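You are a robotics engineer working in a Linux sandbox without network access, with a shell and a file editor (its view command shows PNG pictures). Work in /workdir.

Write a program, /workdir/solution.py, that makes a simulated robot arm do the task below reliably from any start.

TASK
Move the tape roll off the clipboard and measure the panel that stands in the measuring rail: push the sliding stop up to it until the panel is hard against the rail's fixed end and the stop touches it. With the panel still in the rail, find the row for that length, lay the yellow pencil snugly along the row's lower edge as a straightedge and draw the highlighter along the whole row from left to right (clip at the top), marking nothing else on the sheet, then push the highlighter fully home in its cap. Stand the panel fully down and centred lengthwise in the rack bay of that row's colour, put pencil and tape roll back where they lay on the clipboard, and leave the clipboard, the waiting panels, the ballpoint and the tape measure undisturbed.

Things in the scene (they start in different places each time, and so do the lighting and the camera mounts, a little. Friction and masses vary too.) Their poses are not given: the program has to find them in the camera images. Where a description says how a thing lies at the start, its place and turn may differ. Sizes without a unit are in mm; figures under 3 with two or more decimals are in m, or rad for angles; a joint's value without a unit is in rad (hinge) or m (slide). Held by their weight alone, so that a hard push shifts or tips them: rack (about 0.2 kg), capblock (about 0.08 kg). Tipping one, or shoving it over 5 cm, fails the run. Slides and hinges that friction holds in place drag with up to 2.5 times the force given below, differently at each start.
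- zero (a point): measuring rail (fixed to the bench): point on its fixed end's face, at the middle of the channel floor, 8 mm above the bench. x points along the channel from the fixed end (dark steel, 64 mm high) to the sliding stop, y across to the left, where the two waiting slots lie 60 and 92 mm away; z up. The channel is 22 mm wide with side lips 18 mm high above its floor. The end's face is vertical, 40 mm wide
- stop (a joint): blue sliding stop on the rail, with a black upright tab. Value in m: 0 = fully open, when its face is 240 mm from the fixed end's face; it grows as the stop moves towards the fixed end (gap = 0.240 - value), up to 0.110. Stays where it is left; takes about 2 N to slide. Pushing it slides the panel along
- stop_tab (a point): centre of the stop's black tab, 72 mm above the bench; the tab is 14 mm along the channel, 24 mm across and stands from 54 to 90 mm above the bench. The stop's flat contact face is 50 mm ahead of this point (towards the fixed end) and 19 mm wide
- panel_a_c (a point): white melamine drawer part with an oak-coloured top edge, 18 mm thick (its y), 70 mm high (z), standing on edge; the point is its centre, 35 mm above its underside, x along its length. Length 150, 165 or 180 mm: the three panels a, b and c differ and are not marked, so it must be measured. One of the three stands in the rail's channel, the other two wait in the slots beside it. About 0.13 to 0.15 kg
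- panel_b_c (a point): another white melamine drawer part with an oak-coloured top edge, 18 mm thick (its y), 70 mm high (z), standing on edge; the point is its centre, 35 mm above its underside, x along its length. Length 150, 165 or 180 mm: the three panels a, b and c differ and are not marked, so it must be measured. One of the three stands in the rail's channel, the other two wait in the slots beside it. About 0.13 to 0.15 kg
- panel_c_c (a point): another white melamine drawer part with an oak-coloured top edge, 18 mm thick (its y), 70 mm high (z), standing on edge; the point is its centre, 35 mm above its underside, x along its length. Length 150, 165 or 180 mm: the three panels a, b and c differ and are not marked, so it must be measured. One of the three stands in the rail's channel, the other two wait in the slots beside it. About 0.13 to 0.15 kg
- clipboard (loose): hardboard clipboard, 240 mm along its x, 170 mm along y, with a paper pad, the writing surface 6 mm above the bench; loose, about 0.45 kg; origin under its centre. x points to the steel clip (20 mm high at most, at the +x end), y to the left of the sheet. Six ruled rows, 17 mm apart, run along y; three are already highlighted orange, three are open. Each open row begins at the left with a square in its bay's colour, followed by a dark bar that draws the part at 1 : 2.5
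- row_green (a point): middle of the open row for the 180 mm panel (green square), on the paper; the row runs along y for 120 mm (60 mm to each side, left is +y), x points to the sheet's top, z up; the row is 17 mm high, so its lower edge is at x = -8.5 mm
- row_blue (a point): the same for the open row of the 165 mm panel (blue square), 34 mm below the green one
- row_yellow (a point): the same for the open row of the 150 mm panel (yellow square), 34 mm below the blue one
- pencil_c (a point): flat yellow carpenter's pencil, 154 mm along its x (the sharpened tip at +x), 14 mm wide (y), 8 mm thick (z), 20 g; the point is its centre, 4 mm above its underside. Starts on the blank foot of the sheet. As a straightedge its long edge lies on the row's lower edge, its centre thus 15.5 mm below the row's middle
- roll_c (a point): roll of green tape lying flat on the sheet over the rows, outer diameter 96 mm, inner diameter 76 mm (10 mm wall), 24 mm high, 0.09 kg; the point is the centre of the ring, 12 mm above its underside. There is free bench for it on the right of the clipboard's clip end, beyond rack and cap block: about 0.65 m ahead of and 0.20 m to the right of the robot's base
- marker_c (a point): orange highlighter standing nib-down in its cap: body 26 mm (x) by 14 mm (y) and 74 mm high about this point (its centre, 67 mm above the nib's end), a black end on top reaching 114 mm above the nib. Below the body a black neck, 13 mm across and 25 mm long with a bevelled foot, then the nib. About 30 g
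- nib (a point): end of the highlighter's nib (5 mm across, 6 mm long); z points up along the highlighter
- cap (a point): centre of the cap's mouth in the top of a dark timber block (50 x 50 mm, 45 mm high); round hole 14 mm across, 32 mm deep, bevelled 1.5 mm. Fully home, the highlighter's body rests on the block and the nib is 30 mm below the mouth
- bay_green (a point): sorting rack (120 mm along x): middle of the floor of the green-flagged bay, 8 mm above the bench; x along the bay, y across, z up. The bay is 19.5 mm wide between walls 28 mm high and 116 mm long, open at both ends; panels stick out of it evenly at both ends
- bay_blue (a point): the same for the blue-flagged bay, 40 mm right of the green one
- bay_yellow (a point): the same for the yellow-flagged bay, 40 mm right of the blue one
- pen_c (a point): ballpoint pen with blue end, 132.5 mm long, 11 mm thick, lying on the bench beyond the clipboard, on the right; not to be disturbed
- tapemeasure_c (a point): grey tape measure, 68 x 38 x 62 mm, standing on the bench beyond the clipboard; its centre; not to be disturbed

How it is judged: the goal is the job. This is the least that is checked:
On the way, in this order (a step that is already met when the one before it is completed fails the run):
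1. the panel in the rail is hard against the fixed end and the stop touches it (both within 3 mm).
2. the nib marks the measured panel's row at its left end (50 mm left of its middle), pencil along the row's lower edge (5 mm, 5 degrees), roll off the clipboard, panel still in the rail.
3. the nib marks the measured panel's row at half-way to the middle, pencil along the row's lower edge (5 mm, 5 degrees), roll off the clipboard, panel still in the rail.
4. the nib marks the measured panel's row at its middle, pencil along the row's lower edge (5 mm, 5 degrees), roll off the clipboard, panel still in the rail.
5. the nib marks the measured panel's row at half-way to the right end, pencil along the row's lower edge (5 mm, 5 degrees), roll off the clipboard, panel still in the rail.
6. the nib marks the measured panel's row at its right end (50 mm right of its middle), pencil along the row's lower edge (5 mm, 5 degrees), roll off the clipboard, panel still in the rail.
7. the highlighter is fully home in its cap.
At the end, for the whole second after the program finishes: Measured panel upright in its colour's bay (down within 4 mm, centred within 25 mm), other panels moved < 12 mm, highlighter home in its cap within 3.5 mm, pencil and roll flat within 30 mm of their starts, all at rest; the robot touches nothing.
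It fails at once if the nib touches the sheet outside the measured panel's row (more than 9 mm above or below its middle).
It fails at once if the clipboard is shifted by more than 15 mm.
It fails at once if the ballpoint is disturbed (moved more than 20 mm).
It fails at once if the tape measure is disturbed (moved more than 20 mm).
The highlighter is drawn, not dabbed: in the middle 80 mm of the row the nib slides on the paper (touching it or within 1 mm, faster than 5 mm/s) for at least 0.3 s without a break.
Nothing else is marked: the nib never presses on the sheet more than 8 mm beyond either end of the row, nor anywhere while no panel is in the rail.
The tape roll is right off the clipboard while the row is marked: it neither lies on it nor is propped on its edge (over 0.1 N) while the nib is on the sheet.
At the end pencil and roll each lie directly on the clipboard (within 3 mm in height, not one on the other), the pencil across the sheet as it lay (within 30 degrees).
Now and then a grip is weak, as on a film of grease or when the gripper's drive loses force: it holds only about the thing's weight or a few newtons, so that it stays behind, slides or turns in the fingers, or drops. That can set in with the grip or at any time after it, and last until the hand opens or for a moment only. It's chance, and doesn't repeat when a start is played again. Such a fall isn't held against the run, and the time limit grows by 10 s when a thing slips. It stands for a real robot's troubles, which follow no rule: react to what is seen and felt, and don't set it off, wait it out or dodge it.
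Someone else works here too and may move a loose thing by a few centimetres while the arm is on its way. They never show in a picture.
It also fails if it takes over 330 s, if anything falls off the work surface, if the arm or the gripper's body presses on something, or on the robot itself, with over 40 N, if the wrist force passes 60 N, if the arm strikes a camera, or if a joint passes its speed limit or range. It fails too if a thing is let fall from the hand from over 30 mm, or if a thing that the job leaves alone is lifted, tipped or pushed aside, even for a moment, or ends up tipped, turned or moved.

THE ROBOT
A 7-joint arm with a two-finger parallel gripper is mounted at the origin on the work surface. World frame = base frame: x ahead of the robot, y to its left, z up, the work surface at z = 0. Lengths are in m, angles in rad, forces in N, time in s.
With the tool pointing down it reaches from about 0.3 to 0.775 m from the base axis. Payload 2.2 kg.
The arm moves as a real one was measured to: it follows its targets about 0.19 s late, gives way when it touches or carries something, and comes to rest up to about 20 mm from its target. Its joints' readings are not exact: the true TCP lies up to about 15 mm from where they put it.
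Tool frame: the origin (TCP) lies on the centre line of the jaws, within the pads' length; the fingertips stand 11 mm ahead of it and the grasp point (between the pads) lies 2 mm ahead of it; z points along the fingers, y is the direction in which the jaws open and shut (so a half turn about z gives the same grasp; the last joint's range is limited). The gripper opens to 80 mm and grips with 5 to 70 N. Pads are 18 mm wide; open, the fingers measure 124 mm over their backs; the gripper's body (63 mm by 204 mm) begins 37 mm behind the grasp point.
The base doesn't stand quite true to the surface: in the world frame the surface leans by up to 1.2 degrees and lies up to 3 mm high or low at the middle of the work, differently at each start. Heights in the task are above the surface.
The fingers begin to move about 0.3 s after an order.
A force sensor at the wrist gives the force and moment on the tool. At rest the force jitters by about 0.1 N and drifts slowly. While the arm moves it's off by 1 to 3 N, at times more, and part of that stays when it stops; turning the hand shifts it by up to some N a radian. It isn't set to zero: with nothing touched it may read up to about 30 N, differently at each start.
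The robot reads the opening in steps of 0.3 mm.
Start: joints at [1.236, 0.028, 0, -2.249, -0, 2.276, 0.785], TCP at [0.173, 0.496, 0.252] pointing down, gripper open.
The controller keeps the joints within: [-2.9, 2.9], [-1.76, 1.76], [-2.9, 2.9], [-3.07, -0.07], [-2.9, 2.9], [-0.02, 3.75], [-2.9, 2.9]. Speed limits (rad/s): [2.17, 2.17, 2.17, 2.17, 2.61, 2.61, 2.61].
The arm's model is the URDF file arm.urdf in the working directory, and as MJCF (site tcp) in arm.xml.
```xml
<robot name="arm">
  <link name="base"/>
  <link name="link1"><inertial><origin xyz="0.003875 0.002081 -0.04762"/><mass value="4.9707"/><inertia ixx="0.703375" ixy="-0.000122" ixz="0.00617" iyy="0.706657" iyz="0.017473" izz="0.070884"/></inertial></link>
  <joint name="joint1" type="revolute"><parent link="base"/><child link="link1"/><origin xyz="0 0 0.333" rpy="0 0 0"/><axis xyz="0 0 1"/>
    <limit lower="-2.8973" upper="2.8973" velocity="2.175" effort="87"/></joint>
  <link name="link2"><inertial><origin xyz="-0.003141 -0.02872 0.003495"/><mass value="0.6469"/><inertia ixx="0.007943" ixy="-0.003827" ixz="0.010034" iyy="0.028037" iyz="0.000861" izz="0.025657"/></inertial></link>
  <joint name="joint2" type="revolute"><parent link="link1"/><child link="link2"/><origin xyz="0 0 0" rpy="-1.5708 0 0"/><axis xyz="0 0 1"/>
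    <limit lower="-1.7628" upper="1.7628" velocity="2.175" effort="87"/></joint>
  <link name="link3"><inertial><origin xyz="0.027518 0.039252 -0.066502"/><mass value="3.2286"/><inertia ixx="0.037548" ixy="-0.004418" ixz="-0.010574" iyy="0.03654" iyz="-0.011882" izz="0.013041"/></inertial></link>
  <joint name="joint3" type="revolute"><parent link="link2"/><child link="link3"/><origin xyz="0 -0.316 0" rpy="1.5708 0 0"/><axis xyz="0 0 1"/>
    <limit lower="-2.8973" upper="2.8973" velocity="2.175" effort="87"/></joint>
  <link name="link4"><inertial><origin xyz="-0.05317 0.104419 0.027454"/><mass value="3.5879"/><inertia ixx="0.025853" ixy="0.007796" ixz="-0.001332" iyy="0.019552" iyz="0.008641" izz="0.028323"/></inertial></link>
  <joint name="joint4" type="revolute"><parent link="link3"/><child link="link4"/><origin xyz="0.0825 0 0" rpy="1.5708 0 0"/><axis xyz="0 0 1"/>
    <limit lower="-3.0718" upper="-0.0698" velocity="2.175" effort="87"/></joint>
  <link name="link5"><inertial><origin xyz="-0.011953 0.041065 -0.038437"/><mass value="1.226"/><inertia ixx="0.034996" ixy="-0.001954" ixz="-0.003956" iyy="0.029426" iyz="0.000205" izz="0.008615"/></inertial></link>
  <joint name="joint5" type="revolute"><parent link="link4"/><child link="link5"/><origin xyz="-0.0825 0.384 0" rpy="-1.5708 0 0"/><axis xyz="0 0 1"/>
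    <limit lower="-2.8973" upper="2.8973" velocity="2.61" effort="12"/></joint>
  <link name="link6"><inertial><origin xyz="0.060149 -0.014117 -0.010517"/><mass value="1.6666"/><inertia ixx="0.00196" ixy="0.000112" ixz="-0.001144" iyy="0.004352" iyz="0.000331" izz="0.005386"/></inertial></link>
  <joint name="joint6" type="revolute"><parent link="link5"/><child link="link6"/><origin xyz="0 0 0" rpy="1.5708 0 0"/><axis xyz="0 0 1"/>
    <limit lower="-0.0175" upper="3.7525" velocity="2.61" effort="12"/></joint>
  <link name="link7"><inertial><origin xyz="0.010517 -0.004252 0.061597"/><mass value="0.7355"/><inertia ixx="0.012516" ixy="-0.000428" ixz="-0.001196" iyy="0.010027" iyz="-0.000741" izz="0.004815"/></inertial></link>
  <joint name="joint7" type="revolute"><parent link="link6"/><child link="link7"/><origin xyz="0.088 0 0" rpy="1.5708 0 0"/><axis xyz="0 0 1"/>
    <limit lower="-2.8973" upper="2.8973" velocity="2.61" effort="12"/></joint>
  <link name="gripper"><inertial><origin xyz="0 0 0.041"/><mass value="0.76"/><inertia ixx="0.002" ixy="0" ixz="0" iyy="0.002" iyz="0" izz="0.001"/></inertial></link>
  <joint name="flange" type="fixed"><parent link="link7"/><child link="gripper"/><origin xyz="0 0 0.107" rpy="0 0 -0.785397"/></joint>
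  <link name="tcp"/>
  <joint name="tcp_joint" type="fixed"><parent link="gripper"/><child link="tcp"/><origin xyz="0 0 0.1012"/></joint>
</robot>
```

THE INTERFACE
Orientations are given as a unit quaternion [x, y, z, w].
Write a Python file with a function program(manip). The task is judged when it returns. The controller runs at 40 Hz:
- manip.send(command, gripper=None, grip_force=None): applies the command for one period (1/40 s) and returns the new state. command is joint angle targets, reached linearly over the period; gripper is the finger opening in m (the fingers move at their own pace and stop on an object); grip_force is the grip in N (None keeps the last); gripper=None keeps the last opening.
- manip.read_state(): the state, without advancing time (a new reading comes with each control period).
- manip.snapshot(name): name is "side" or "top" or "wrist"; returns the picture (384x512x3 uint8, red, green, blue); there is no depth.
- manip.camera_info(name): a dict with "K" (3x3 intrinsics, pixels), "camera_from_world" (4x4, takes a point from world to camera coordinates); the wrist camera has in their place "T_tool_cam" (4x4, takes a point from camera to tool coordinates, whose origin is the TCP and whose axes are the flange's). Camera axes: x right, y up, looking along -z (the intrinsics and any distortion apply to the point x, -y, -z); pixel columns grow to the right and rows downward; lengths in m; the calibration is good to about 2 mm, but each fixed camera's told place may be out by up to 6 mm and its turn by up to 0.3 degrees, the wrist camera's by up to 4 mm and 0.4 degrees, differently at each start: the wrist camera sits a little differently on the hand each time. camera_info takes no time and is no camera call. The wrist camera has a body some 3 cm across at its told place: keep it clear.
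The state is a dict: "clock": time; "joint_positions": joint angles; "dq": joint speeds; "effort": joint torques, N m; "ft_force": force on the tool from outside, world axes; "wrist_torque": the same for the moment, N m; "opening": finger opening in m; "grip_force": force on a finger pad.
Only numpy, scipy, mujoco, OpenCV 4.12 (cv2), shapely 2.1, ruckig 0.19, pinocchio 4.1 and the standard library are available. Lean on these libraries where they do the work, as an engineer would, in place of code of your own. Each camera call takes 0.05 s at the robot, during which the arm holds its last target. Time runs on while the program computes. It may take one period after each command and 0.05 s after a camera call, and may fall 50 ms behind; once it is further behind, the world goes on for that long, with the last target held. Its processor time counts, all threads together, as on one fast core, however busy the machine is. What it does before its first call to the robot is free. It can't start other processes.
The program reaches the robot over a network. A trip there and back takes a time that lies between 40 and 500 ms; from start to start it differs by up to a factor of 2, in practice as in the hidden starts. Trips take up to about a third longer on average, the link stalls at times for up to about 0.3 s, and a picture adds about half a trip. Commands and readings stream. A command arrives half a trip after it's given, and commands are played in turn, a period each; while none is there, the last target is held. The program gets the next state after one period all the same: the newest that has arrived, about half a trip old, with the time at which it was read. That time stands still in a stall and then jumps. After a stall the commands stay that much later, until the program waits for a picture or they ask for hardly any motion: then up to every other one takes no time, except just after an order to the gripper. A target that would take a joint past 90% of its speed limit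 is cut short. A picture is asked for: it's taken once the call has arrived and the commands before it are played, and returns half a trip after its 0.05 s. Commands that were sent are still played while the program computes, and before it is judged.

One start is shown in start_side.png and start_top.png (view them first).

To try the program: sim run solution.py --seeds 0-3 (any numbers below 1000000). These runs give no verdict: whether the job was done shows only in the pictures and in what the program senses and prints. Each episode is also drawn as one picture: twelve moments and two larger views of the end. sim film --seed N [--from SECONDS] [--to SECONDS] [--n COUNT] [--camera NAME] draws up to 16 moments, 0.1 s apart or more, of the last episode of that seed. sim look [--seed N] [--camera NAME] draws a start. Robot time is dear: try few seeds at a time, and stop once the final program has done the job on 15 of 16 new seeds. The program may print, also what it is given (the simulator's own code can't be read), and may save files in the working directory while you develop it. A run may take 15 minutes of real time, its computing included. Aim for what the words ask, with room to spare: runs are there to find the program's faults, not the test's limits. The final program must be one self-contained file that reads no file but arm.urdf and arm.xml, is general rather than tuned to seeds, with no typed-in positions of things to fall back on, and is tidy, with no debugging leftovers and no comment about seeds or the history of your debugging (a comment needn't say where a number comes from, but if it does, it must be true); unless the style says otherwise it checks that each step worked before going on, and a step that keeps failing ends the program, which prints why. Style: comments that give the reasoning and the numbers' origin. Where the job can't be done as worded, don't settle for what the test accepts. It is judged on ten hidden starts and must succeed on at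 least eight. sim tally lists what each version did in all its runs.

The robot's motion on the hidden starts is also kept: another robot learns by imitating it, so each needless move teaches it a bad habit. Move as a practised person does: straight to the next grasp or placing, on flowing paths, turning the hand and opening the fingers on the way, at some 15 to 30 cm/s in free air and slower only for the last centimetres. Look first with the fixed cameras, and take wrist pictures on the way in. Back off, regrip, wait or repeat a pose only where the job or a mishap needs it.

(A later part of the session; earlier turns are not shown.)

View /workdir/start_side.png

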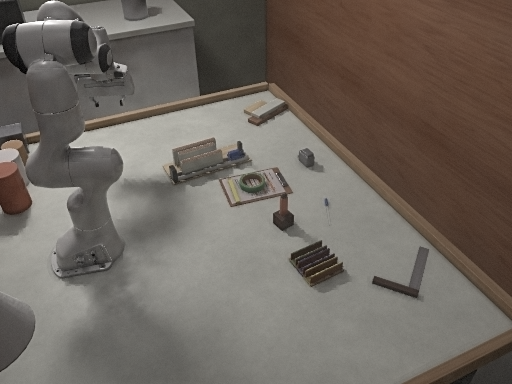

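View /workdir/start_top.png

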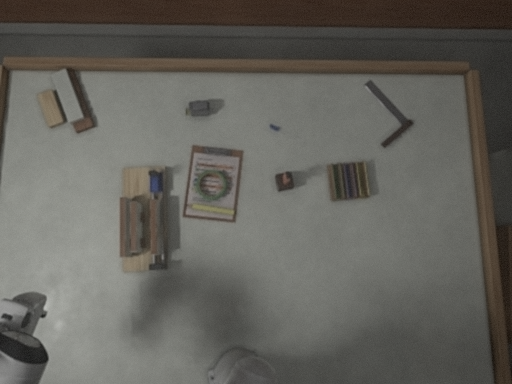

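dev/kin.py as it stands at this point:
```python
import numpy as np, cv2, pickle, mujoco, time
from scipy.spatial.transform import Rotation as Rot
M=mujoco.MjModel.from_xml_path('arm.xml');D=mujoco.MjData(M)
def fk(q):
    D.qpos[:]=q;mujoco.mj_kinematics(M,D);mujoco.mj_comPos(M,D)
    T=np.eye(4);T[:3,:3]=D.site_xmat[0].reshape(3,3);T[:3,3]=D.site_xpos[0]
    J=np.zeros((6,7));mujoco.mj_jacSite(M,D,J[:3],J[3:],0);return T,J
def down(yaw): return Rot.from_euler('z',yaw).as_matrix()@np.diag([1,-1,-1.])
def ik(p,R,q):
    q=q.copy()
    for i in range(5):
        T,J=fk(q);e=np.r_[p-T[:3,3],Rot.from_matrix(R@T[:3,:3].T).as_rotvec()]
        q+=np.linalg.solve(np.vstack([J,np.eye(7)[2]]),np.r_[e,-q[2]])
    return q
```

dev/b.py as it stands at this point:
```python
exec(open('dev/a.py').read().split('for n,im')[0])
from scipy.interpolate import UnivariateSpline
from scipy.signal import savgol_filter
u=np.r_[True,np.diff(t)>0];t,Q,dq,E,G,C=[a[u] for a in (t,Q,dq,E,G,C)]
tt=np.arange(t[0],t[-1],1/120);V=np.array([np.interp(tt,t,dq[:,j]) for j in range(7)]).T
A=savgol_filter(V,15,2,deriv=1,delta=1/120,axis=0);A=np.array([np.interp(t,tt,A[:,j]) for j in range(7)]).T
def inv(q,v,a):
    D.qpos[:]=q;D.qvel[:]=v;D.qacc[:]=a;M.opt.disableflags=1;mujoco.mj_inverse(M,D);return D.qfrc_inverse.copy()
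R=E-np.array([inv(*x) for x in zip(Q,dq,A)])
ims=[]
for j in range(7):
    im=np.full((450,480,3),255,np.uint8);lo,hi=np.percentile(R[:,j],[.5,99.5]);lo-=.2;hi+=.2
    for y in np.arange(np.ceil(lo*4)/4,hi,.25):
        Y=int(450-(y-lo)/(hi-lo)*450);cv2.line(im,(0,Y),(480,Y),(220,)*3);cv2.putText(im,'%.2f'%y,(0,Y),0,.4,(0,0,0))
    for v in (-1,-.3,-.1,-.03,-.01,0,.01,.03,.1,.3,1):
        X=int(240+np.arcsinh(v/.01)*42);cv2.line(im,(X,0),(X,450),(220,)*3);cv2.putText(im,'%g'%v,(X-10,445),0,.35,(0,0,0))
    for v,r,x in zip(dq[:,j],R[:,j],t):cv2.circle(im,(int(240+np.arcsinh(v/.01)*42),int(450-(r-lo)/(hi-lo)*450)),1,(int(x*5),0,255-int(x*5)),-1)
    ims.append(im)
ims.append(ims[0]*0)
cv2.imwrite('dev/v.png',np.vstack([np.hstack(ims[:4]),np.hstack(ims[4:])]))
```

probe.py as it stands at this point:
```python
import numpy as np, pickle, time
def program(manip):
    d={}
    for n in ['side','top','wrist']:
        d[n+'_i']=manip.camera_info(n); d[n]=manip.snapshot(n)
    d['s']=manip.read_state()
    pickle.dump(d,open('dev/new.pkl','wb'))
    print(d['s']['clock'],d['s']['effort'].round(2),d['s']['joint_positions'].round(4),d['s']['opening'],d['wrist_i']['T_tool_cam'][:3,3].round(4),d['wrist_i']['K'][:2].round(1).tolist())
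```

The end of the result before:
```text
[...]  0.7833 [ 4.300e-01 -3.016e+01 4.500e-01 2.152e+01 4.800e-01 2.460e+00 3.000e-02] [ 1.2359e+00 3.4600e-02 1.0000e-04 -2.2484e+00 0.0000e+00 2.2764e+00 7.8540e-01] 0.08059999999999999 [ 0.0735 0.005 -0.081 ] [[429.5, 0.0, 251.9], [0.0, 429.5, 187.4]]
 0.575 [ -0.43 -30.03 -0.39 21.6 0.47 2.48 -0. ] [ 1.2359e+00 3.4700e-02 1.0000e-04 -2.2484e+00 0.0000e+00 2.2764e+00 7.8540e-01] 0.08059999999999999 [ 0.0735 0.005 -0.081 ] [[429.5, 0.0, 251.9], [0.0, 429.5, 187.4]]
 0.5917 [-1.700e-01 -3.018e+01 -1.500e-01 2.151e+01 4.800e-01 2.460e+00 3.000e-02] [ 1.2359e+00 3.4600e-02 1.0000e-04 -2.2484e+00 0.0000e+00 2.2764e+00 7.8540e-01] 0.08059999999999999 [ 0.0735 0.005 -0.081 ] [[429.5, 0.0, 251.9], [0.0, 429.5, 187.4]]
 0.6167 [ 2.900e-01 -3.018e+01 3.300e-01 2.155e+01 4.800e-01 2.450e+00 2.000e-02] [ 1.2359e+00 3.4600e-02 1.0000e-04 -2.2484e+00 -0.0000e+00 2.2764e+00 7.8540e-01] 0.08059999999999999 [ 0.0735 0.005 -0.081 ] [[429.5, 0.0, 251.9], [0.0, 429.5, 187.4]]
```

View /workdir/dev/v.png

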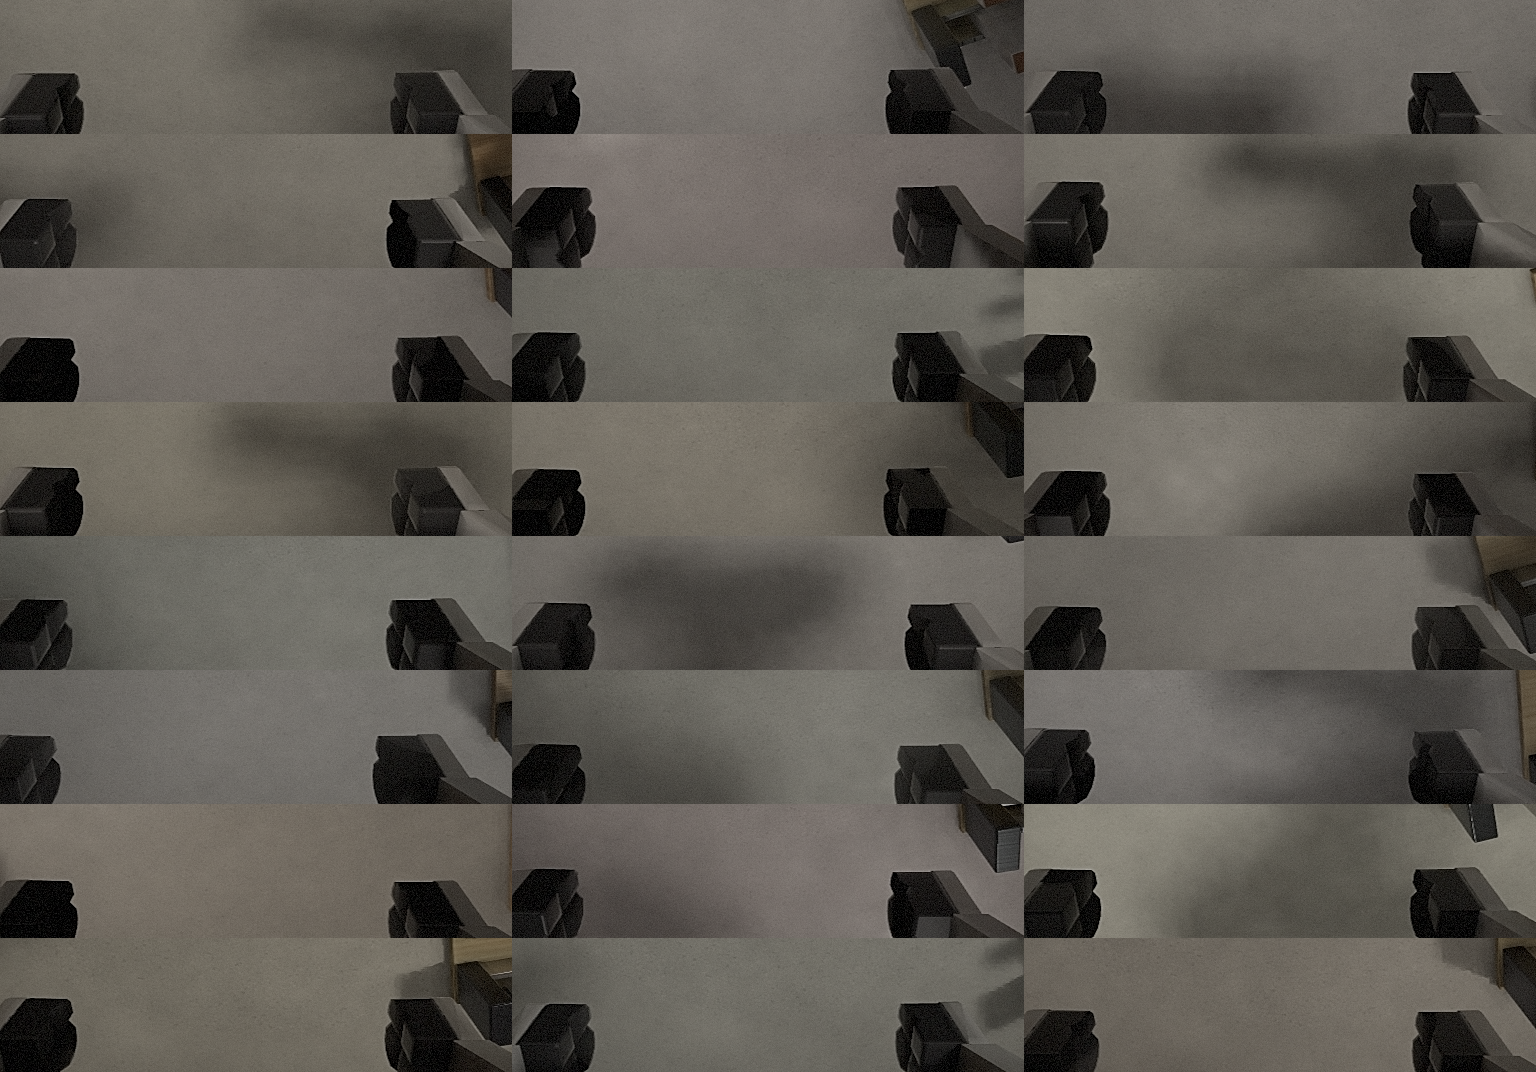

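```bash
cd /workdir; cat > dev/c.py <<'E'
from kin import *
np.set_printoptions(precision=3,suppress=True,linewidth=150)
ds=[pickle.load(open(f'dev/start_{s}.pkl','rb')) for s in range(24)]
def peak(p):
    i=np.argmax(p[1:-1])+1;a,b,c=p[i-1:i+2];return i+.5*(a-c)/(a-2*b+c)
out=[]
for d in ds:
    g=cv2.GaussianBlur(d['wrist'].astype(np.float32).mean(2),(0,0),.8)
    gx=np.gradient(g,axis=1);gy=np.gradient(g,axis=0)
    uL=40+peak(gx[360:372,40:110].mean(0));uR=350+peak(-gx[360:372,350:420].mean(0))
    vL=295+peak(-gy[295:345,int(uL)-35:int(uL)-14].mean(1));vR=295+peak(-gy[295:345,int(uR)+12:int(uR)+33].mean(1))
    r=int(vL)+36;uL=40+peak(gx[r:r+8,40:110].mean(0));r2=int(vR)+36;uR=350+peak(-gx[r2:r2+8,350:420].mean(0))
    tL=40+peak(gx[r-30:r-24,40:110].mean(0));tR=350+peak(-gx[r2-30:r2-24,350:420].mean(0))
    out.append([(uL+uR)/2,uR-uL,(vL+vR)/2,vR-vL,(tL+tR)/2,tR-tL])
out=np.array(out);print(out,out.mean(0),out.std(0),(out.max(0)+out.min(0))/2,sep='\n')
def grav(q,g):
    M.opt.gravity[:]=g;D.qpos[:]=q;D.qvel[:]=0;mujoco.mj_forward(M,D);return D.qfrc_bias.copy()
q=ds[0]['s']['joint_positions'];A=np.array([grav(q,g) for g in ([9.81,0,0],[0,9.81,0])]).T
E=np.array([d['s']['effort'] for d in ds])-grav(q,[0,0,-9.81]);print(E.mean(0),A.T)
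x=np.linalg.lstsq(A,(E-E.mean(0)).T)[0];print(np.degrees(x.T),np.degrees(np.hypot(*x)),(E-E.mean(0)-(A@x).T).std(0))
print(np.array([np.linalg.inv(d['top_i']['camera_from_world'])[:3,3] for d in ds[:6]]),[d['top_i']['K'][0,0] for d in ds[:6]])
print(np.array([d['s']['ft_force'] for d in ds[:6]]))
E
python3 dev/c.py
```

```text
[[236.56  306.854 322.569  -0.615 235.842 315.697]
 [220.373 305.492 319.607  -0.846 219.379 313.36 ]
 [232.676 301.35  321.645   1.784 232.16  309.614]
 [230.926 310.293 314.901   0.899 230.054 318.539]
 [231.699 297.052 302.732  -0.192 230.903 305.678]
 [234.441 302.076 298.654   2.506 233.982 310.021]
 [235.189 313.076 319.499  -0.668 234.648 322.039]
 [226.381 307.312 314.369   0.257 225.288 316.12 ]
 [225.119 307.486 317.65    1.756 224.318 315.306]
 [236.908 308.551 315.632   0.57  236.634 317.528]
 [221.893 298.417 316.615  -0.923 221.004 306.037]
 [234.777 298.326 320.172   2.63  234.933 307.9  ]
 [228.763 314.055 313.541   0.183 228.069 322.729]
 [237.283 309.88  317.379   1.357 237.103 317.65 ]
 [234.469 305.806 320.464  -0.173 233.902 314.13 ]
 [216.162 312.101 315.459  -0.186 214.873 321.625]
 [227.488 309.203 324.666   1.104 226.776 317.137]
 [227.646 314.546 310.113   2.035 226.717 323.28 ]
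 [232.53  310.784 327.012   1.252 232.043 319.32 ]
 [222.982 304.363 316.13    2.771 221.763 313.079]
 [231.12  309.274 315.101  -0.626 230.4   317.613]
 [230.318 308.082 310.417   0.591 229.819 316.891]
 [232.733 301.178 315.25   -0.515 231.835 309.545]
 [231.161 313.732 322.899   1.103 230.746 321.468]]
[229.983 307.054 316.353   0.669 229.3   315.513]
[5.44  5.045 6.252 1.139 5.691 5.111]
[226.723 305.799 312.833   0.924 225.988 314.479]
[-0.019 -1.024 -0.016  0.511 -0.003  0.106  0.019] [[ 28.245  -7.249  27.308  -3.444  -0.432  -0.59   -0.061]
 [ -8.731 -20.83   -8.537  -9.9    -0.288  -1.695   0.055]]
[[-0.017  0.48 ]
 [-0.965 -0.167]
 [ 0.229  0.715]
 [ 1.137  0.217]
 [-0.674 -0.287]
 [ 0.006  0.889]
 [-0.845  0.081]
 [ 0.527  0.802]
 [-0.379 -0.152]
 [-0.798 -0.484]
 [-0.775  0.3  ]
 [ 0.457 -0.464]
 [ 0.733 -0.618]
 [-0.682  0.186]
 [ 0.526 -0.521]
 [ 0.236  0.771]
 [-0.182 -0.531]
 [ 0.263  0.773]
 [ 0.936  0.067]
 [ 0.672  0.459]
 [ 0.66  -0.815]
 [-1.037 -0.611]
 [-0.44  -0.379]
 [ 0.414 -0.71 ]] [0.481 0.98  0.751 1.157 0.732 0.889 0.849 0.96  0.408 0.934 0.831 0.651 0.959 0.707 0.741 0.806 0.561 0.817 0.938 0.814 1.048 1.204 0.581 0.822] [0.009 0.006 0.009 0.014 0.013 0.011 0.01 ]
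[[ 0.349 -0.052  1.202]
 [ 0.352 -0.027  1.223]
 [ 0.339 -0.028  1.224]
 [ 0.332 -0.035  1.22 ]
 [ 0.347 -0.037  1.229]
 [ 0.342 -0.037  1.21 ]] [np.float64(379.2349806230577), np.float64(379.2349806230577), np.float64(379.2349806230577), np.float64(379.2349806230577), np.float64(379.2349806230577), np.float64(379.2349806230577)]
[[ 2.423  4.472 -7.476]
 [ 0.47  -4.45  -1.976]
 [-0.222 -1.677 -6.667]
 [ 2.106  0.109  0.075]
 [-5.36  -0.433 -1.478]
 [ 0.881 -5.287 -0.92 ]]
```

```bash
cd /workdir; cat > dev/b.py <<'E'
exec(open('dev/a.py').read().split('for n,im')[0])
from scipy.optimize import least_squares
from scipy.signal import savgol_filter
from scipy.ndimage import median_filter
def inv(q,v,a,g):
    M.opt.gravity[:]=g;D.qpos[:]=q;D.qvel[:]=v;D.qacc[:]=a;M.opt.disableflags=1;mujoco.mj_inverse(M,D);return D.qfrc_inverse.copy()
z=np.zeros(7)
GX=np.array([inv(q,z,z,[9.81,0,0]) for q in Q]);GY=np.array([inv(q,z,z,[0,9.81,0]) for q in Q]);CO=np.array([inv(q,v,z,[0,0,0]) for q,v in zip(Q,dq)])
J0=np.array([fk(q)[1] for q in Q]);zs=np.array([fk(q)[0][:3,2] for q in Q])
def model(x,c):
    J=J0.copy();J[:,:3]+=np.cross(J[:,3:].transpose(0,2,1),zs[:,None]*x[18]).transpose(0,2,1)
    f=lambda k,kx,e:e*k+np.einsum('nij,ni->nj',J,np.repeat(kx,3)*np.einsum('nij,nj->ni',J,e))
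    return f(x[:7],x[7:9],c-Q)-f(x[9:16],x[16:18],dq)+GX*x[19]+GY*x[20]+x[21]*CO+G
x0=x=np.r_[40,30,50,25,35,25,10,400,15,4,6,5,5,3,2,1,37,2,-.1012,0,.008,1]
k=np.arange(len(t));lags=np.arange(0,30,1/6)
cat=lambda i:np.array([np.interp(i,k,C[:,j]) for j in range(7)]).T
for it in range(4):
    err=np.array([((model(x,cat(k-l))-E)**2).sum(1) for l in lags]);L=lags[err.argmin(0)];c=cat(k-L)
    r=least_squares(lambda x:np.r_[(model(x,c)-E).ravel(),(x-x0)[[4,13]]*.1],x,loss='soft_l1',f_scale=.05);x=r.x;print(x,(model(x,c)-E).std(0))
u=np.r_[True,np.diff(t)>0]
tt=np.arange(t[0],t[-1],1/120);V=np.array([np.interp(tt,t[u],dq[u,j]) for j in range(7)]).T
A=savgol_filter(V,15,2,deriv=1,delta=1/120,axis=0);A=np.array([np.interp(t,tt,A[:,j]) for j in range(7)]).T
R=E-np.array([inv(q,v,a,[9.81*x[19],9.81*x[20],-9.81]) for q,v,a in zip(Q,dq,A)])
MA=np.array([inv(q,z,a,[0,0,0]) for q,a in zip(Q,A)])
for j in (0,1,2,3,5,6):
    m=np.abs(dq[:,j])>.005;s=np.sign(dq[:,j])
    for X in (np.c_[s*0+1,s],np.c_[s*0+1,s,dq[:,j],MA[:,j],G[:,1],s*G[:,1]]):
        w=np.linalg.lstsq(X[m],R[m,j])[0];print(j,w,(X@w-R[:,j])[m].std())
plot([('lag',t,L),('res',t,model(x,c)-E),('R',t,R)])
E
python3 dev/b.py
```

View /workdir/dev/v.png

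```text
[ 42.561  33.368  50.797  26.025  35.015  28.031  11.329 371.951  13.431   5.353   6.61    3.614   5.647   1.852   2.669   1.229  32.246   1.745
  -0.085  -0.      0.01    0.188] [0.063 0.097 0.053 0.082 0.029 0.042 0.024]
[ 42.661  33.838  50.485  26.169  35.016  27.81   11.167 366.192  13.499   5.379   6.652   3.278   5.681   1.934   2.636   1.19   31.689   1.73
  -0.084   0.      0.011  -0.006] [0.046 0.083 0.047 0.065 0.027 0.041 0.024]
[ 42.512  33.928  50.602  26.129  35.017  27.74   11.104 364.307  13.546   5.361   6.659   3.117   5.651   1.926   2.628   1.173  31.485   1.724
  -0.084   0.001   0.011  -0.053] [0.044 0.082 0.047 0.063 0.027 0.041 0.023]
[ 42.32   33.954  50.772  26.079  35.018  27.72   11.1   363.502  13.539   5.345   6.658   3.374   5.628   2.033   2.623   1.167  31.366   1.717
  -0.084   0.001   0.011  -0.079] [0.043 0.082 0.046 0.063 0.028 0.041 0.022]
0 [-0.349  0.815] 0.15353260358511497
0 [ 0.275  1.529 -0.546 -0.031  0.018  0.018] 0.07812006981804578
1 [-2.072  1.227] 0.22551114323487192
1 [-0.678  0.763  0.028  0.007  0.04  -0.013] 0.0948066127738737
2 [0.25  0.528] 0.18423812177512913
2 [ 0.839 -0.359  5.375 -0.022  0.02  -0.025] 0.1633695294902175
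3 [0.784 0.899] 0.10313533569860517
3 [ 0.732  0.797 -0.184  0.005 -0.002 -0.004] 0.09564828765879993
5 [-0.142  0.732] 0.059665432041670116
5 [-0.172  0.643  0.083 -0.251 -0.001 -0.002] 0.05548582269701345
6 [-0.004  0.525] 0.03887811617056146
6 [-0.079  0.483 -0.05   0.658 -0.002 -0.002] 0.029416822762156004
```

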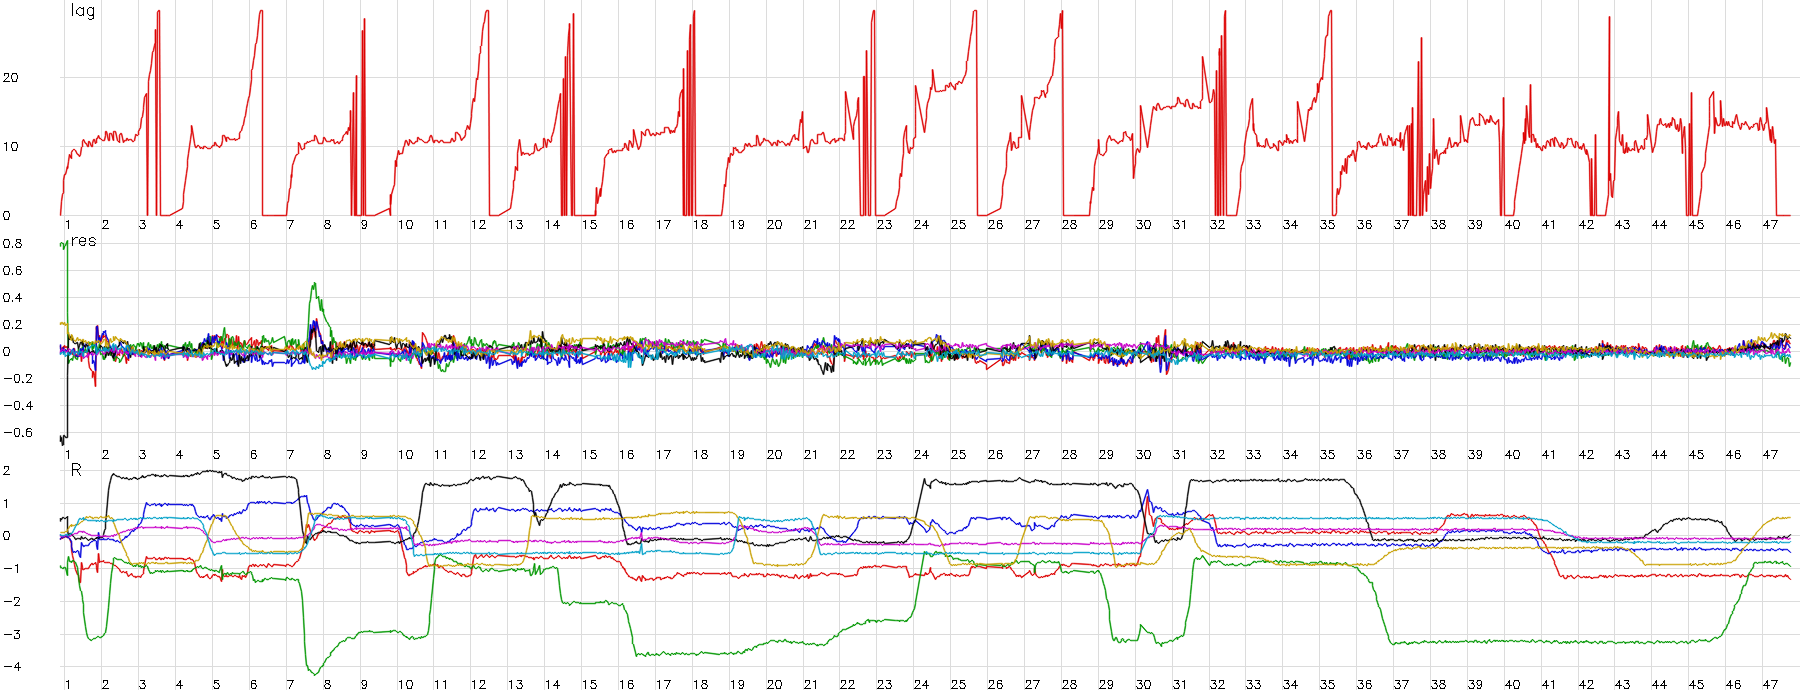

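```bash
cd /workdir; mkdir -p src; cat > src/10_base.py <<'E'
from collections import deque
from dataclasses import dataclass

import cv2
import mujoco
import numpy as np
from scipy.ndimage import map_coordinates
from scipy.spatial.transform import Rotation
from shapely import MultiPoint, Point, box

MM = 1e-3
DT = 1 / 40
GRAVITY = 9.81


class Failure(Exception):
    """A step that cannot be completed; the message says why."""


# ---------------------------------------------------------------- poses

def shift(x=0., y=0., z=0.):
    """4x4 translation, given in mm."""
    pose = np.eye(4)
    pose[:3, 3] = np.array([x, y, z]) * MM
    return pose


def turn(x=0., y=0., z=0.):
    """4x4 rotation, given as a rotation vector in rad."""
    pose = np.eye(4)
    pose[:3, :3] = Rotation.from_rotvec([x, y, z]).as_matrix()
    return pose


DOWN = turn(x=np.pi)  # a thing's frame (z up) to a tool frame pointing down at it
inv = np.linalg.inv


def apply(pose, points):
    return points @ pose[:3, :3].T + pose[:3, 3]


def rotvec(pose):
    return Rotation.from_matrix(pose[:3, :3]).as_rotvec()


def yaw_of(pose):
    return np.arctan2(pose[1, 0], pose[0, 0])


def tilt_of(pose):
    return np.arccos(np.clip(pose[2, 2], -1, 1))


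def offset(frame, pose):
    """Where `pose` lies in `frame`, in mm."""
    return (inv(frame) @ pose)[:3, 3] / MM


def raised(pose, height):
    """`pose` lifted by `height` mm."""
    return shift(z=height) @ pose


def at_height(pose, height):
    """`pose` moved vertically to `height` mm in the base frame."""
    return raised(pose, height - pose[2, 3] / MM)

E
cat > src/20_arm.py <<'E'

# ---------------------------------------------------------------- arm

@dataclass
class Via:
    """A waypoint of a path. The next leg sets in `blend` mm before it is reached."""
    pose: np.ndarray
    speed: float = 400.     # peak speed in mm/s; the mean is 53 % of it
    blend: float = 25.
    opening: float = None   # finger opening in mm, ordered as this leg begins


def smooth_step(phase):
    phase = np.clip(phase, 0, 1)
    return phase ** 3 * (10 - 15 * phase + 6 * phase ** 2)


class Arm:
    """Makes the soft arm follow Cartesian paths to about a millimetre.

    The arm is a spring and damper per joint plus one at the hand, working against dry joint
    friction. Each command is therefore the wanted joint position plus the spring deflection
    that pays for friction, damping, inertia and load. Being feed-forward, this does not mind
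    the network's delay. The friction levels drift with the pose, so they are tracked from the
    torque readings.
    """

    # Fitted to the torques logged in a free flight (residual about 0.05 N m).
    JOINT_SPRING = np.array([42.3, 34., 50.8, 26.1, 35., 27.7, 11.1])
    JOINT_DAMPER = np.array([5.3, 6.7, 3.4, 5.6, 2., 2.6, 1.17])
    HAND_SPRING = np.repeat([364., 13.5], 3)
    HAND_DAMPER = np.repeat([31.4, 1.7], 3)
    SPRING_POINT = -0.084   # along the tool's z
    FRICTION = np.array([.9, 1.2, .6, .9, .6, .72, .53])
    BIAS = np.array([-.33, -2.05, .2, .78, 0., -.14, 0.])

    def __init__(self, manip):
        self.manip = manip
        self.model = mujoco.MjModel.from_xml_path("arm.xml")
        self.data = mujoco.MjData(self.model)
        self.gravity = np.array([0, 0, -GRAVITY])
        self.state = manip.read_state()
        self.q = np.array(self.state["joint_positions"])
        self.dq = np.zeros(7)
        self.command = self.q.copy()
        self.target = self.kinematics(self.q)[0]
        self.levels = self.BIAS + np.outer([-1, 1], self.FRICTION)  # torques that move a joint -, +
        self.torque_offset = np.zeros(7)
        self.heading = np.zeros(7)      # each joint's last direction of travel
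        self.lean = np.zeros(7)         # the same, ramped so that commands don't jump
        self.turned_at = self.q.copy()
        self.payload = 0.               # kg
        self.free = False               # nothing is touched, so friction may be learned
        self.order = (None, None)
        self.recent = deque([self.state], maxlen=12)
        self.force_zero = np.array(self.state["ft_force"])

    # -- model

    def kinematics(self, q):
        self.data.qpos[:] = q
        mujoco.mj_kinematics(self.model, self.data)
        mujoco.mj_comPos(self.model, self.data)
        pose, jac = np.eye(4), np.zeros((6, 7))
        pose[:3, :3] = self.data.site_xmat[0].reshape(3, 3)
        pose[:3, 3] = self.data.site_xpos[0]
        mujoco.mj_jacSite(self.model, self.data, jac[:3], jac[3:], 0)
        return pose, jac

    def rigid_torque(self, q, acceleration, gravity):
        self.kinematics(q)
        self.model.opt.gravity[:] = gravity
        self.data.qacc[:] = acceleration
        torque = np.zeros(7)
        mujoco.mj_rne(self.model, self.data, 1, torque)
        return torque

    def impedance(self, q):
        pose, jac = self.kinematics(q)
        jac[:3] += np.cross(jac[3:].T, pose[:3, 2] * self.SPRING_POINT).T
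        return (np.diag(self.JOINT_SPRING) + jac.T * self.HAND_SPRING @ jac,
                np.diag(self.JOINT_DAMPER) + jac.T * self.HAND_DAMPER @ jac)

    def load_torque(self, q):
        return self.kinematics(q)[1][2] * self.payload * GRAVITY

    def solve(self, pose, q):
        """Inverse kinematics. Joint 3 is the spare one: it stays where friction holds it."""
        q = q.copy()
        q[2] += 0.2 * (self.state["joint_positions"][2] - q[2])
        moving = [0, 1, 3, 4, 5, 6]
        for _ in range(2):
            now, jac = self.kinematics(q)
            error = np.r_[pose[:3, 3] - now[:3, 3], rotvec(pose @ inv(now))]
            jac = jac[:, moving]
            q[moving] += np.linalg.solve(jac.T @ jac + 1e-5 * np.eye(6), jac.T @ error)
        limits = self.model.jnt_range
        return np.clip(q, limits[:, 0] + 0.1, limits[:, 1] - 0.1)

    # -- readings

    @property
    def pose(self):
        return self.kinematics(self.state["joint_positions"])[0]

    @property
    def opening(self):
        return self.state["opening"] / MM

    def force(self, samples=4):
        """Outside force on the tool since `tare`, in world axes."""
        return np.mean([s["ft_force"] for s in list(self.recent)[-samples:]], 0) - self.force_zero

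    def tare(self):
        self.force_zero = self.force_zero + self.force(8)

    def still(self):
        return all(np.abs(s["dq"]).max() < 0.008 for s in list(self.recent)[-3:])

    def resting_residual(self):
        """Measured less modelled torque. Valid after a picture: all commands are played then."""
        q = self.state["joint_positions"]
        spring, damper = self.impedance(q)
        return (self.state["effort"] - self.rigid_torque(q, 0, self.gravity)
                - spring @ (self.command - q) + damper @ self.state["dq"])

    def find_vertical(self):
        """The bench is level and the base is not: the holding torques tell which way is up."""
        q = self.state["joint_positions"]
        response = np.array([self.rigid_torque(q, 0, g) for g in np.eye(3)[:2]]).T
        self.gravity[:2] += np.linalg.lstsq(response, self.resting_residual(), rcond=None)[0]
        return -self.gravity / np.linalg.norm(self.gravity)

    def track_friction(self, old, new):
        period = new["clock"] - old["clock"]
        if not self.free or not 0.01 < period < 0.06:
            return
        q, dq = new["joint_positions"], new["dq"]
        seen = (new["effort"] - self.rigid_torque(q, (dq - old["dq"]) / period, self.gravity)
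                - self.load_torque(q) - self.torque_offset)
        for side, sign in enumerate((-1, 1)):
            # A moving joint shows its level; a stuck one shows that its level is at least that.
            moving = (sign * dq > 0.004) & (sign * old["dq"] > 0.004)
            stuck = (np.abs(dq) < 0.004) & (sign * (seen - self.levels[side]) > 0.03)
            change = 0.12 * (seen - self.levels[side])
            self.levels[side] += change * (moving | stuck)
            self.levels[1 - side] += 0.5 * change * moving
            nominal = self.BIAS + sign * self.FRICTION
            self.levels[side] = np.clip(self.levels[side], nominal - 0.8, nominal + 0.8)

    # -- motion

    def step(self, target=None):
        """One control period towards `target` (default: stay)."""
        if target is not None:
            self.target = target
        q = self.solve(self.target, self.q)
        dq = (q - self.q) / DT
        acceleration = np.clip((dq - self.dq) / DT, -6, 6)
        self.q, self.dq = q, dq

        travel = q - self.turned_at
        onward = (travel * self.heading > 0) | (np.abs(travel) > 2e-4)
        self.heading[onward] = np.sign(travel[onward])
        self.turned_at[onward] = q[onward]
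        self.heading[2] = 0
        self.lean += np.clip(self.heading - self.lean, -0.4, 0.4)

        spring, damper = self.impedance(q)
        low, high = self.levels
        torque = ((high + low) / 2 + self.lean * (high - low) / 2 + damper @ dq
                  + self.rigid_torque(q, acceleration, 0) + self.load_torque(q))
        wanted = q + np.linalg.solve(spring, torque)
        self.command = self.command + np.clip(wanted - self.command, -1.7 * DT, 1.7 * DT)

        old, self.state = self.state, self.manip.send(self.command, *self.order)
        self.order = (None, None)
        self.recent.append(self.state)
        self.track_friction(old, self.state)

    def fingers(self, opening, force=None):
        """Order an opening in mm; it goes out with the next command."""
        self.order = (opening * MM, force)

    def wait(self, seconds, until=None):
        for _ in range(round(seconds / DT)):
            self.step()
            if until and until():
                return True
        return False

    def move(self, *path, until=None, free=True):
        """Flow through the waypoints on overlapping minimum-jerk legs.

        Returns True if `until` ended the move early. `free` is False where contact is expected.
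        """
        self.free = free
        legs, before, begin = [], self.target, 0.
        phases = np.linspace(0, 1, 101)
        for via in path:
            travel = via.pose[:3, 3] - before[:3, 3]
            rotation = rotvec(via.pose @ inv(before))
            length, angle = np.linalg.norm(travel) / MM, np.linalg.norm(rotation)
            # Minimum jerk peaks at 1.875 d/T and 5.77 d/T^2; keep to 1.4 m/s^2 and 1.4 rad/s.
            duration = max(1.875 * length / via.speed, np.sqrt(5.77 * length / 1400),
                           1.875 * angle / 1.4, np.sqrt(5.77 * angle / 4), 0.25)
            legs.append((begin, duration, travel, rotation, via.opening))
            handover = np.interp(1 - min(via.blend / max(length, 1e-3), 0.5), smooth_step(phases), phases)
            before, begin = via.pose, begin + handover * duration
        start = self.target
        for tick in range(1, int(max(leg[0] + leg[1] for leg in legs) / DT) + 2):
            pose = start.copy()
            for begin, duration, travel, rotation, opening in legs:
                if opening is not None and tick == int(begin / DT) + 1:
                    self.fingers(opening)
                part = smooth_step((tick * DT - begin) / duration)
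                pose[:3, 3] += part * travel
                pose[:3, :3] = Rotation.from_rotvec(part * rotation).as_matrix() @ pose[:3, :3]
            self.step(pose)
            if until and until():
                return True
        return False

    def rest(self):
        """Wait until the readings, which trail the commands by a trip, show the arm at rest."""
        self.wait(0.25)
        self.wait(1.0, self.still)

    def snapshot(self, camera):
        picture = self.manip.snapshot(camera)
        self.state = self.manip.read_state()
        self.recent.append(self.state)
        return picture

E
cat src/10_base.py src/20_arm.py > probe.py; cat >> probe.py <<'E'
import pickle
def program(manip):
    log=[];pics=[]
    a=Arm(manip); st=a.step
    def step(t=None):
        st(t);log.append((a.command.copy(),a.state,a.q.copy(),a.levels.copy()))
    a.step=step
    def snap(n='wrist',w=.15):
        a.wait(w);im=a.snapshot(n);pics.append((n,im,a.state,a.state,len(log)))
        print(n,round(a.state['clock'],2),offset(a.target,a.pose).round(1),(rotvec(inv(a.target)@a.pose)*1e3).round(1),a.resting_residual().round(2),np.abs(a.state['dq']).max().round(3))
    snap('top');snap('side',0);snap(w=0)
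    up=a.find_vertical();print(up);L=turn(-up[1],up[0],0)
    def P(x,y,z,yaw=0,pitch=0): return shift(x,y,z)@L@turn(z=yaw)@turn(y=pitch)@DOWN
    def go(*p,**k): a.move(Via(P(*p),**k));snap()
    go(555,225,300,-.15,opening=0)
    go(600,190,200,-.15)
    go(480,200,200,-.15)
    go(630,-90,250)
    for y in (-1.5,-.75,.75,1.5): go(630,-90,250,y)
    go(630,-90,130,1.5);go(630,-90,130,0);go(690,-90,130,0,opening=80);go(630,-90,130,-1.5)
    go(520,-100,300);go(400,-190,200,-.3);go(420,-320,200,.1);go(420,-320,140,0.1);go(420,-320,200,-1.4)
    for d in ([3,0,0],[-6,0,0],[0,3,0],[0,-6,0],[0,0,-10]):
        a.move(Via(shift(*d)@a.target));snap()
    print(a.levels)
    pickle.dump((log,pics,{n:manip.camera_info(n) for n in ['top','side','wrist']}),open('dev/ex1.pkl','wb'))
E
sim run probe.py --seeds 0
```

```text
seed 0: ran (37.11 s)
  peaks (forces smoothed over 0.04 s; joint_speed as a share of its limit): {'wrist_N': 2.52, 'joint_speed': 0.6}
  printed:
    top 0.4 [0. 0. 0.] [ 0.  0. -0.] [-0.13 -0.26 -0.11 -0.12 -0.01 -0.06  0.03] 0.001
    side 0.66 [0. 0. 0.] [-0.  0. -0.] [-0.11 -0.25 -0.11 -0.17 -0.01 -0.06  0.02] 0.001
    wrist 0.95 [ 0.  0. -0.] [0.  0.1 0. ] [-0.13 -0.23 -0.1  -0.15  0.   -0.08  0.04] 0.001
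    [ 5.20393900e-04 -1.21312327e-02  9.99926278e-01]
    wrist 3.62 [-0.8  0.5  0.3] [-0.  -1.6  0.6] [ 0.01 -0.1   0.01 -0.02  0.07  0.02  0.02] 0.001
    wrist 4.78 [ 3.  -0.9 -0.5] [ 4.   5.3 -1.4] [-0.02 -0.04  0.06 -0.02  0.04 -0.05  0.02] 0.001
    wrist 5.98 [-4.1  0.9 -2.6] [1.7 1.9 3.5] [-0.05 -0.   -0.07 -0.05  0.04 -0.09  0.02] 0.004
    wrist 7.98 [-0.9 -0.   0.9] [ 2.5 -2.3 -0.6] [ 0.13 -0.12  0.12 -0.02  0.01 -0.01  0.02] 0.005
    wrist 10.46 [0.6 0.5 0.1] [-3.6  1.  -0.3] [ 0.13 -0.12  0.12 -0.    0.04  0.06  0.03] 0.001
    wrist 11.91 [ 0.8  0.6 -0.2] [-3.9 -0.2 -4.8] [ 0.1  -0.11  0.13 -0.03  0.04 -0.    0.01] 0.001
    wrist 14.39 [-0.3  1.1 -0. ] [-0.2 -3.8  0.7] [ 0.1  -0.14  0.09  0.02 -0.02  0.01  0.  ] 0.001
    wrist 15.88 [-1.   0.6  0.3] [ 2.9 -2.9 -5.4] [ 0.1  -0.19  0.07  0.02 -0.07  0.07 -0.01] 0.001
    wrist 17.07 [-0.2  1.6  0.3] [-6.6  2.2  3.7] [ 0.03 -0.06  0.08 -0.03 -0.07 -0.04  0.04] 0.003
    wrist 19.54 [ 0.7 -0.8  1.3] [2.1 4.4 1.2] [ 0.02  0.04  0.11 -0.11 -0.03 -0.11  0.03] 0.002
    wrist 20.5 [ 3.4 -0.7 -0.3] [-0.5 -2.6 -1.6] [ 0.16 -0.06  0.22 -0.05 -0.03 -0.   -0.01] 0.017
    wrist 23.13 [-0.1  0.5 -0.6] [-1.6 -1.   2.5] [-0.01 -0.12  0.08  0.02  0.08 -0.07  0.04] 0.001
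    wrist 25.78 [-1.5 -0.4  0.5] [-2.5 -1.2 -1. ] [ 0.12 -0.07  0.06  0.01 -0.01 -0.02  0.02] 0.001
    wrist 27.18 [-0.2  0.2  0.4] [0.6 4.3 0.9] [-0.01  0.05 -0.07 -0.12  0.01 -0.12  0.02] 0.003
    wrist 28.41 [0.8 2.  1.2] [  4.4  -3.1 -11.2] [ 0.13 -0.04  0.05 -0.06 -0.09 -0.    0.01] 0.001
    wrist 29.54 [ 1.  -0.4  2.8] [ 1.8  1.4 -9.9] [ 0.01  0.04  0.06 -0.12 -0.03 -0.1   0.01] 0.002
    wrist 32.09 [0.  0.6 0.1] [-1.6  1.1 -1.7] [ 0.12 -0.1   0.11  0.04  0.04  0.05  0.02] 0.004
    wrist 32.8 [-1.5 -0.5 -0.3] [-2.   0.7 -4.5] [ 0.09 -0.07  0.11 -0.04  0.   -0.    0.  ] 0.007
    wrist 33.51 [ 0.6 -0.1 -0.2] [-2.2  1.1  2.9] [ 0.08  0.    0.05 -0.05 -0.03 -0.09 -0.  ] 0.012
    wrist 34.22 [-0.7 -0.4 -0.2] [-2.3  1.2 -2.3] [ 0.09 -0.08  0.12 -0.02  0.01 -0.08  0.01] 0.001
    wrist 34.98 [ 0.7  1.  -0.4] [-1.8  1.8  1.4] [ 0.12 -0.06  0.06 -0.04 -0.01 -0.01  0.01] 0.003
    wrist 35.73 [0.8 0.8 0.6] [-1.9 -0.2  2.1] [-0.01 -0.   -0.03 -0.1   0.02 -0.1   0.04] 0.002
    [[-1.24940038 -3.33823677 -0.218066   -0.05694445 -0.88286529 -0.8254627
      -0.52286497]
     [ 0.80970354 -0.97836516  1.07100452  1.73724079  0.75239991  0.65693819
       0.51498031]]
seed 0 drawn, picture: /workdir/pics/film_27_0.png
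1 run
```

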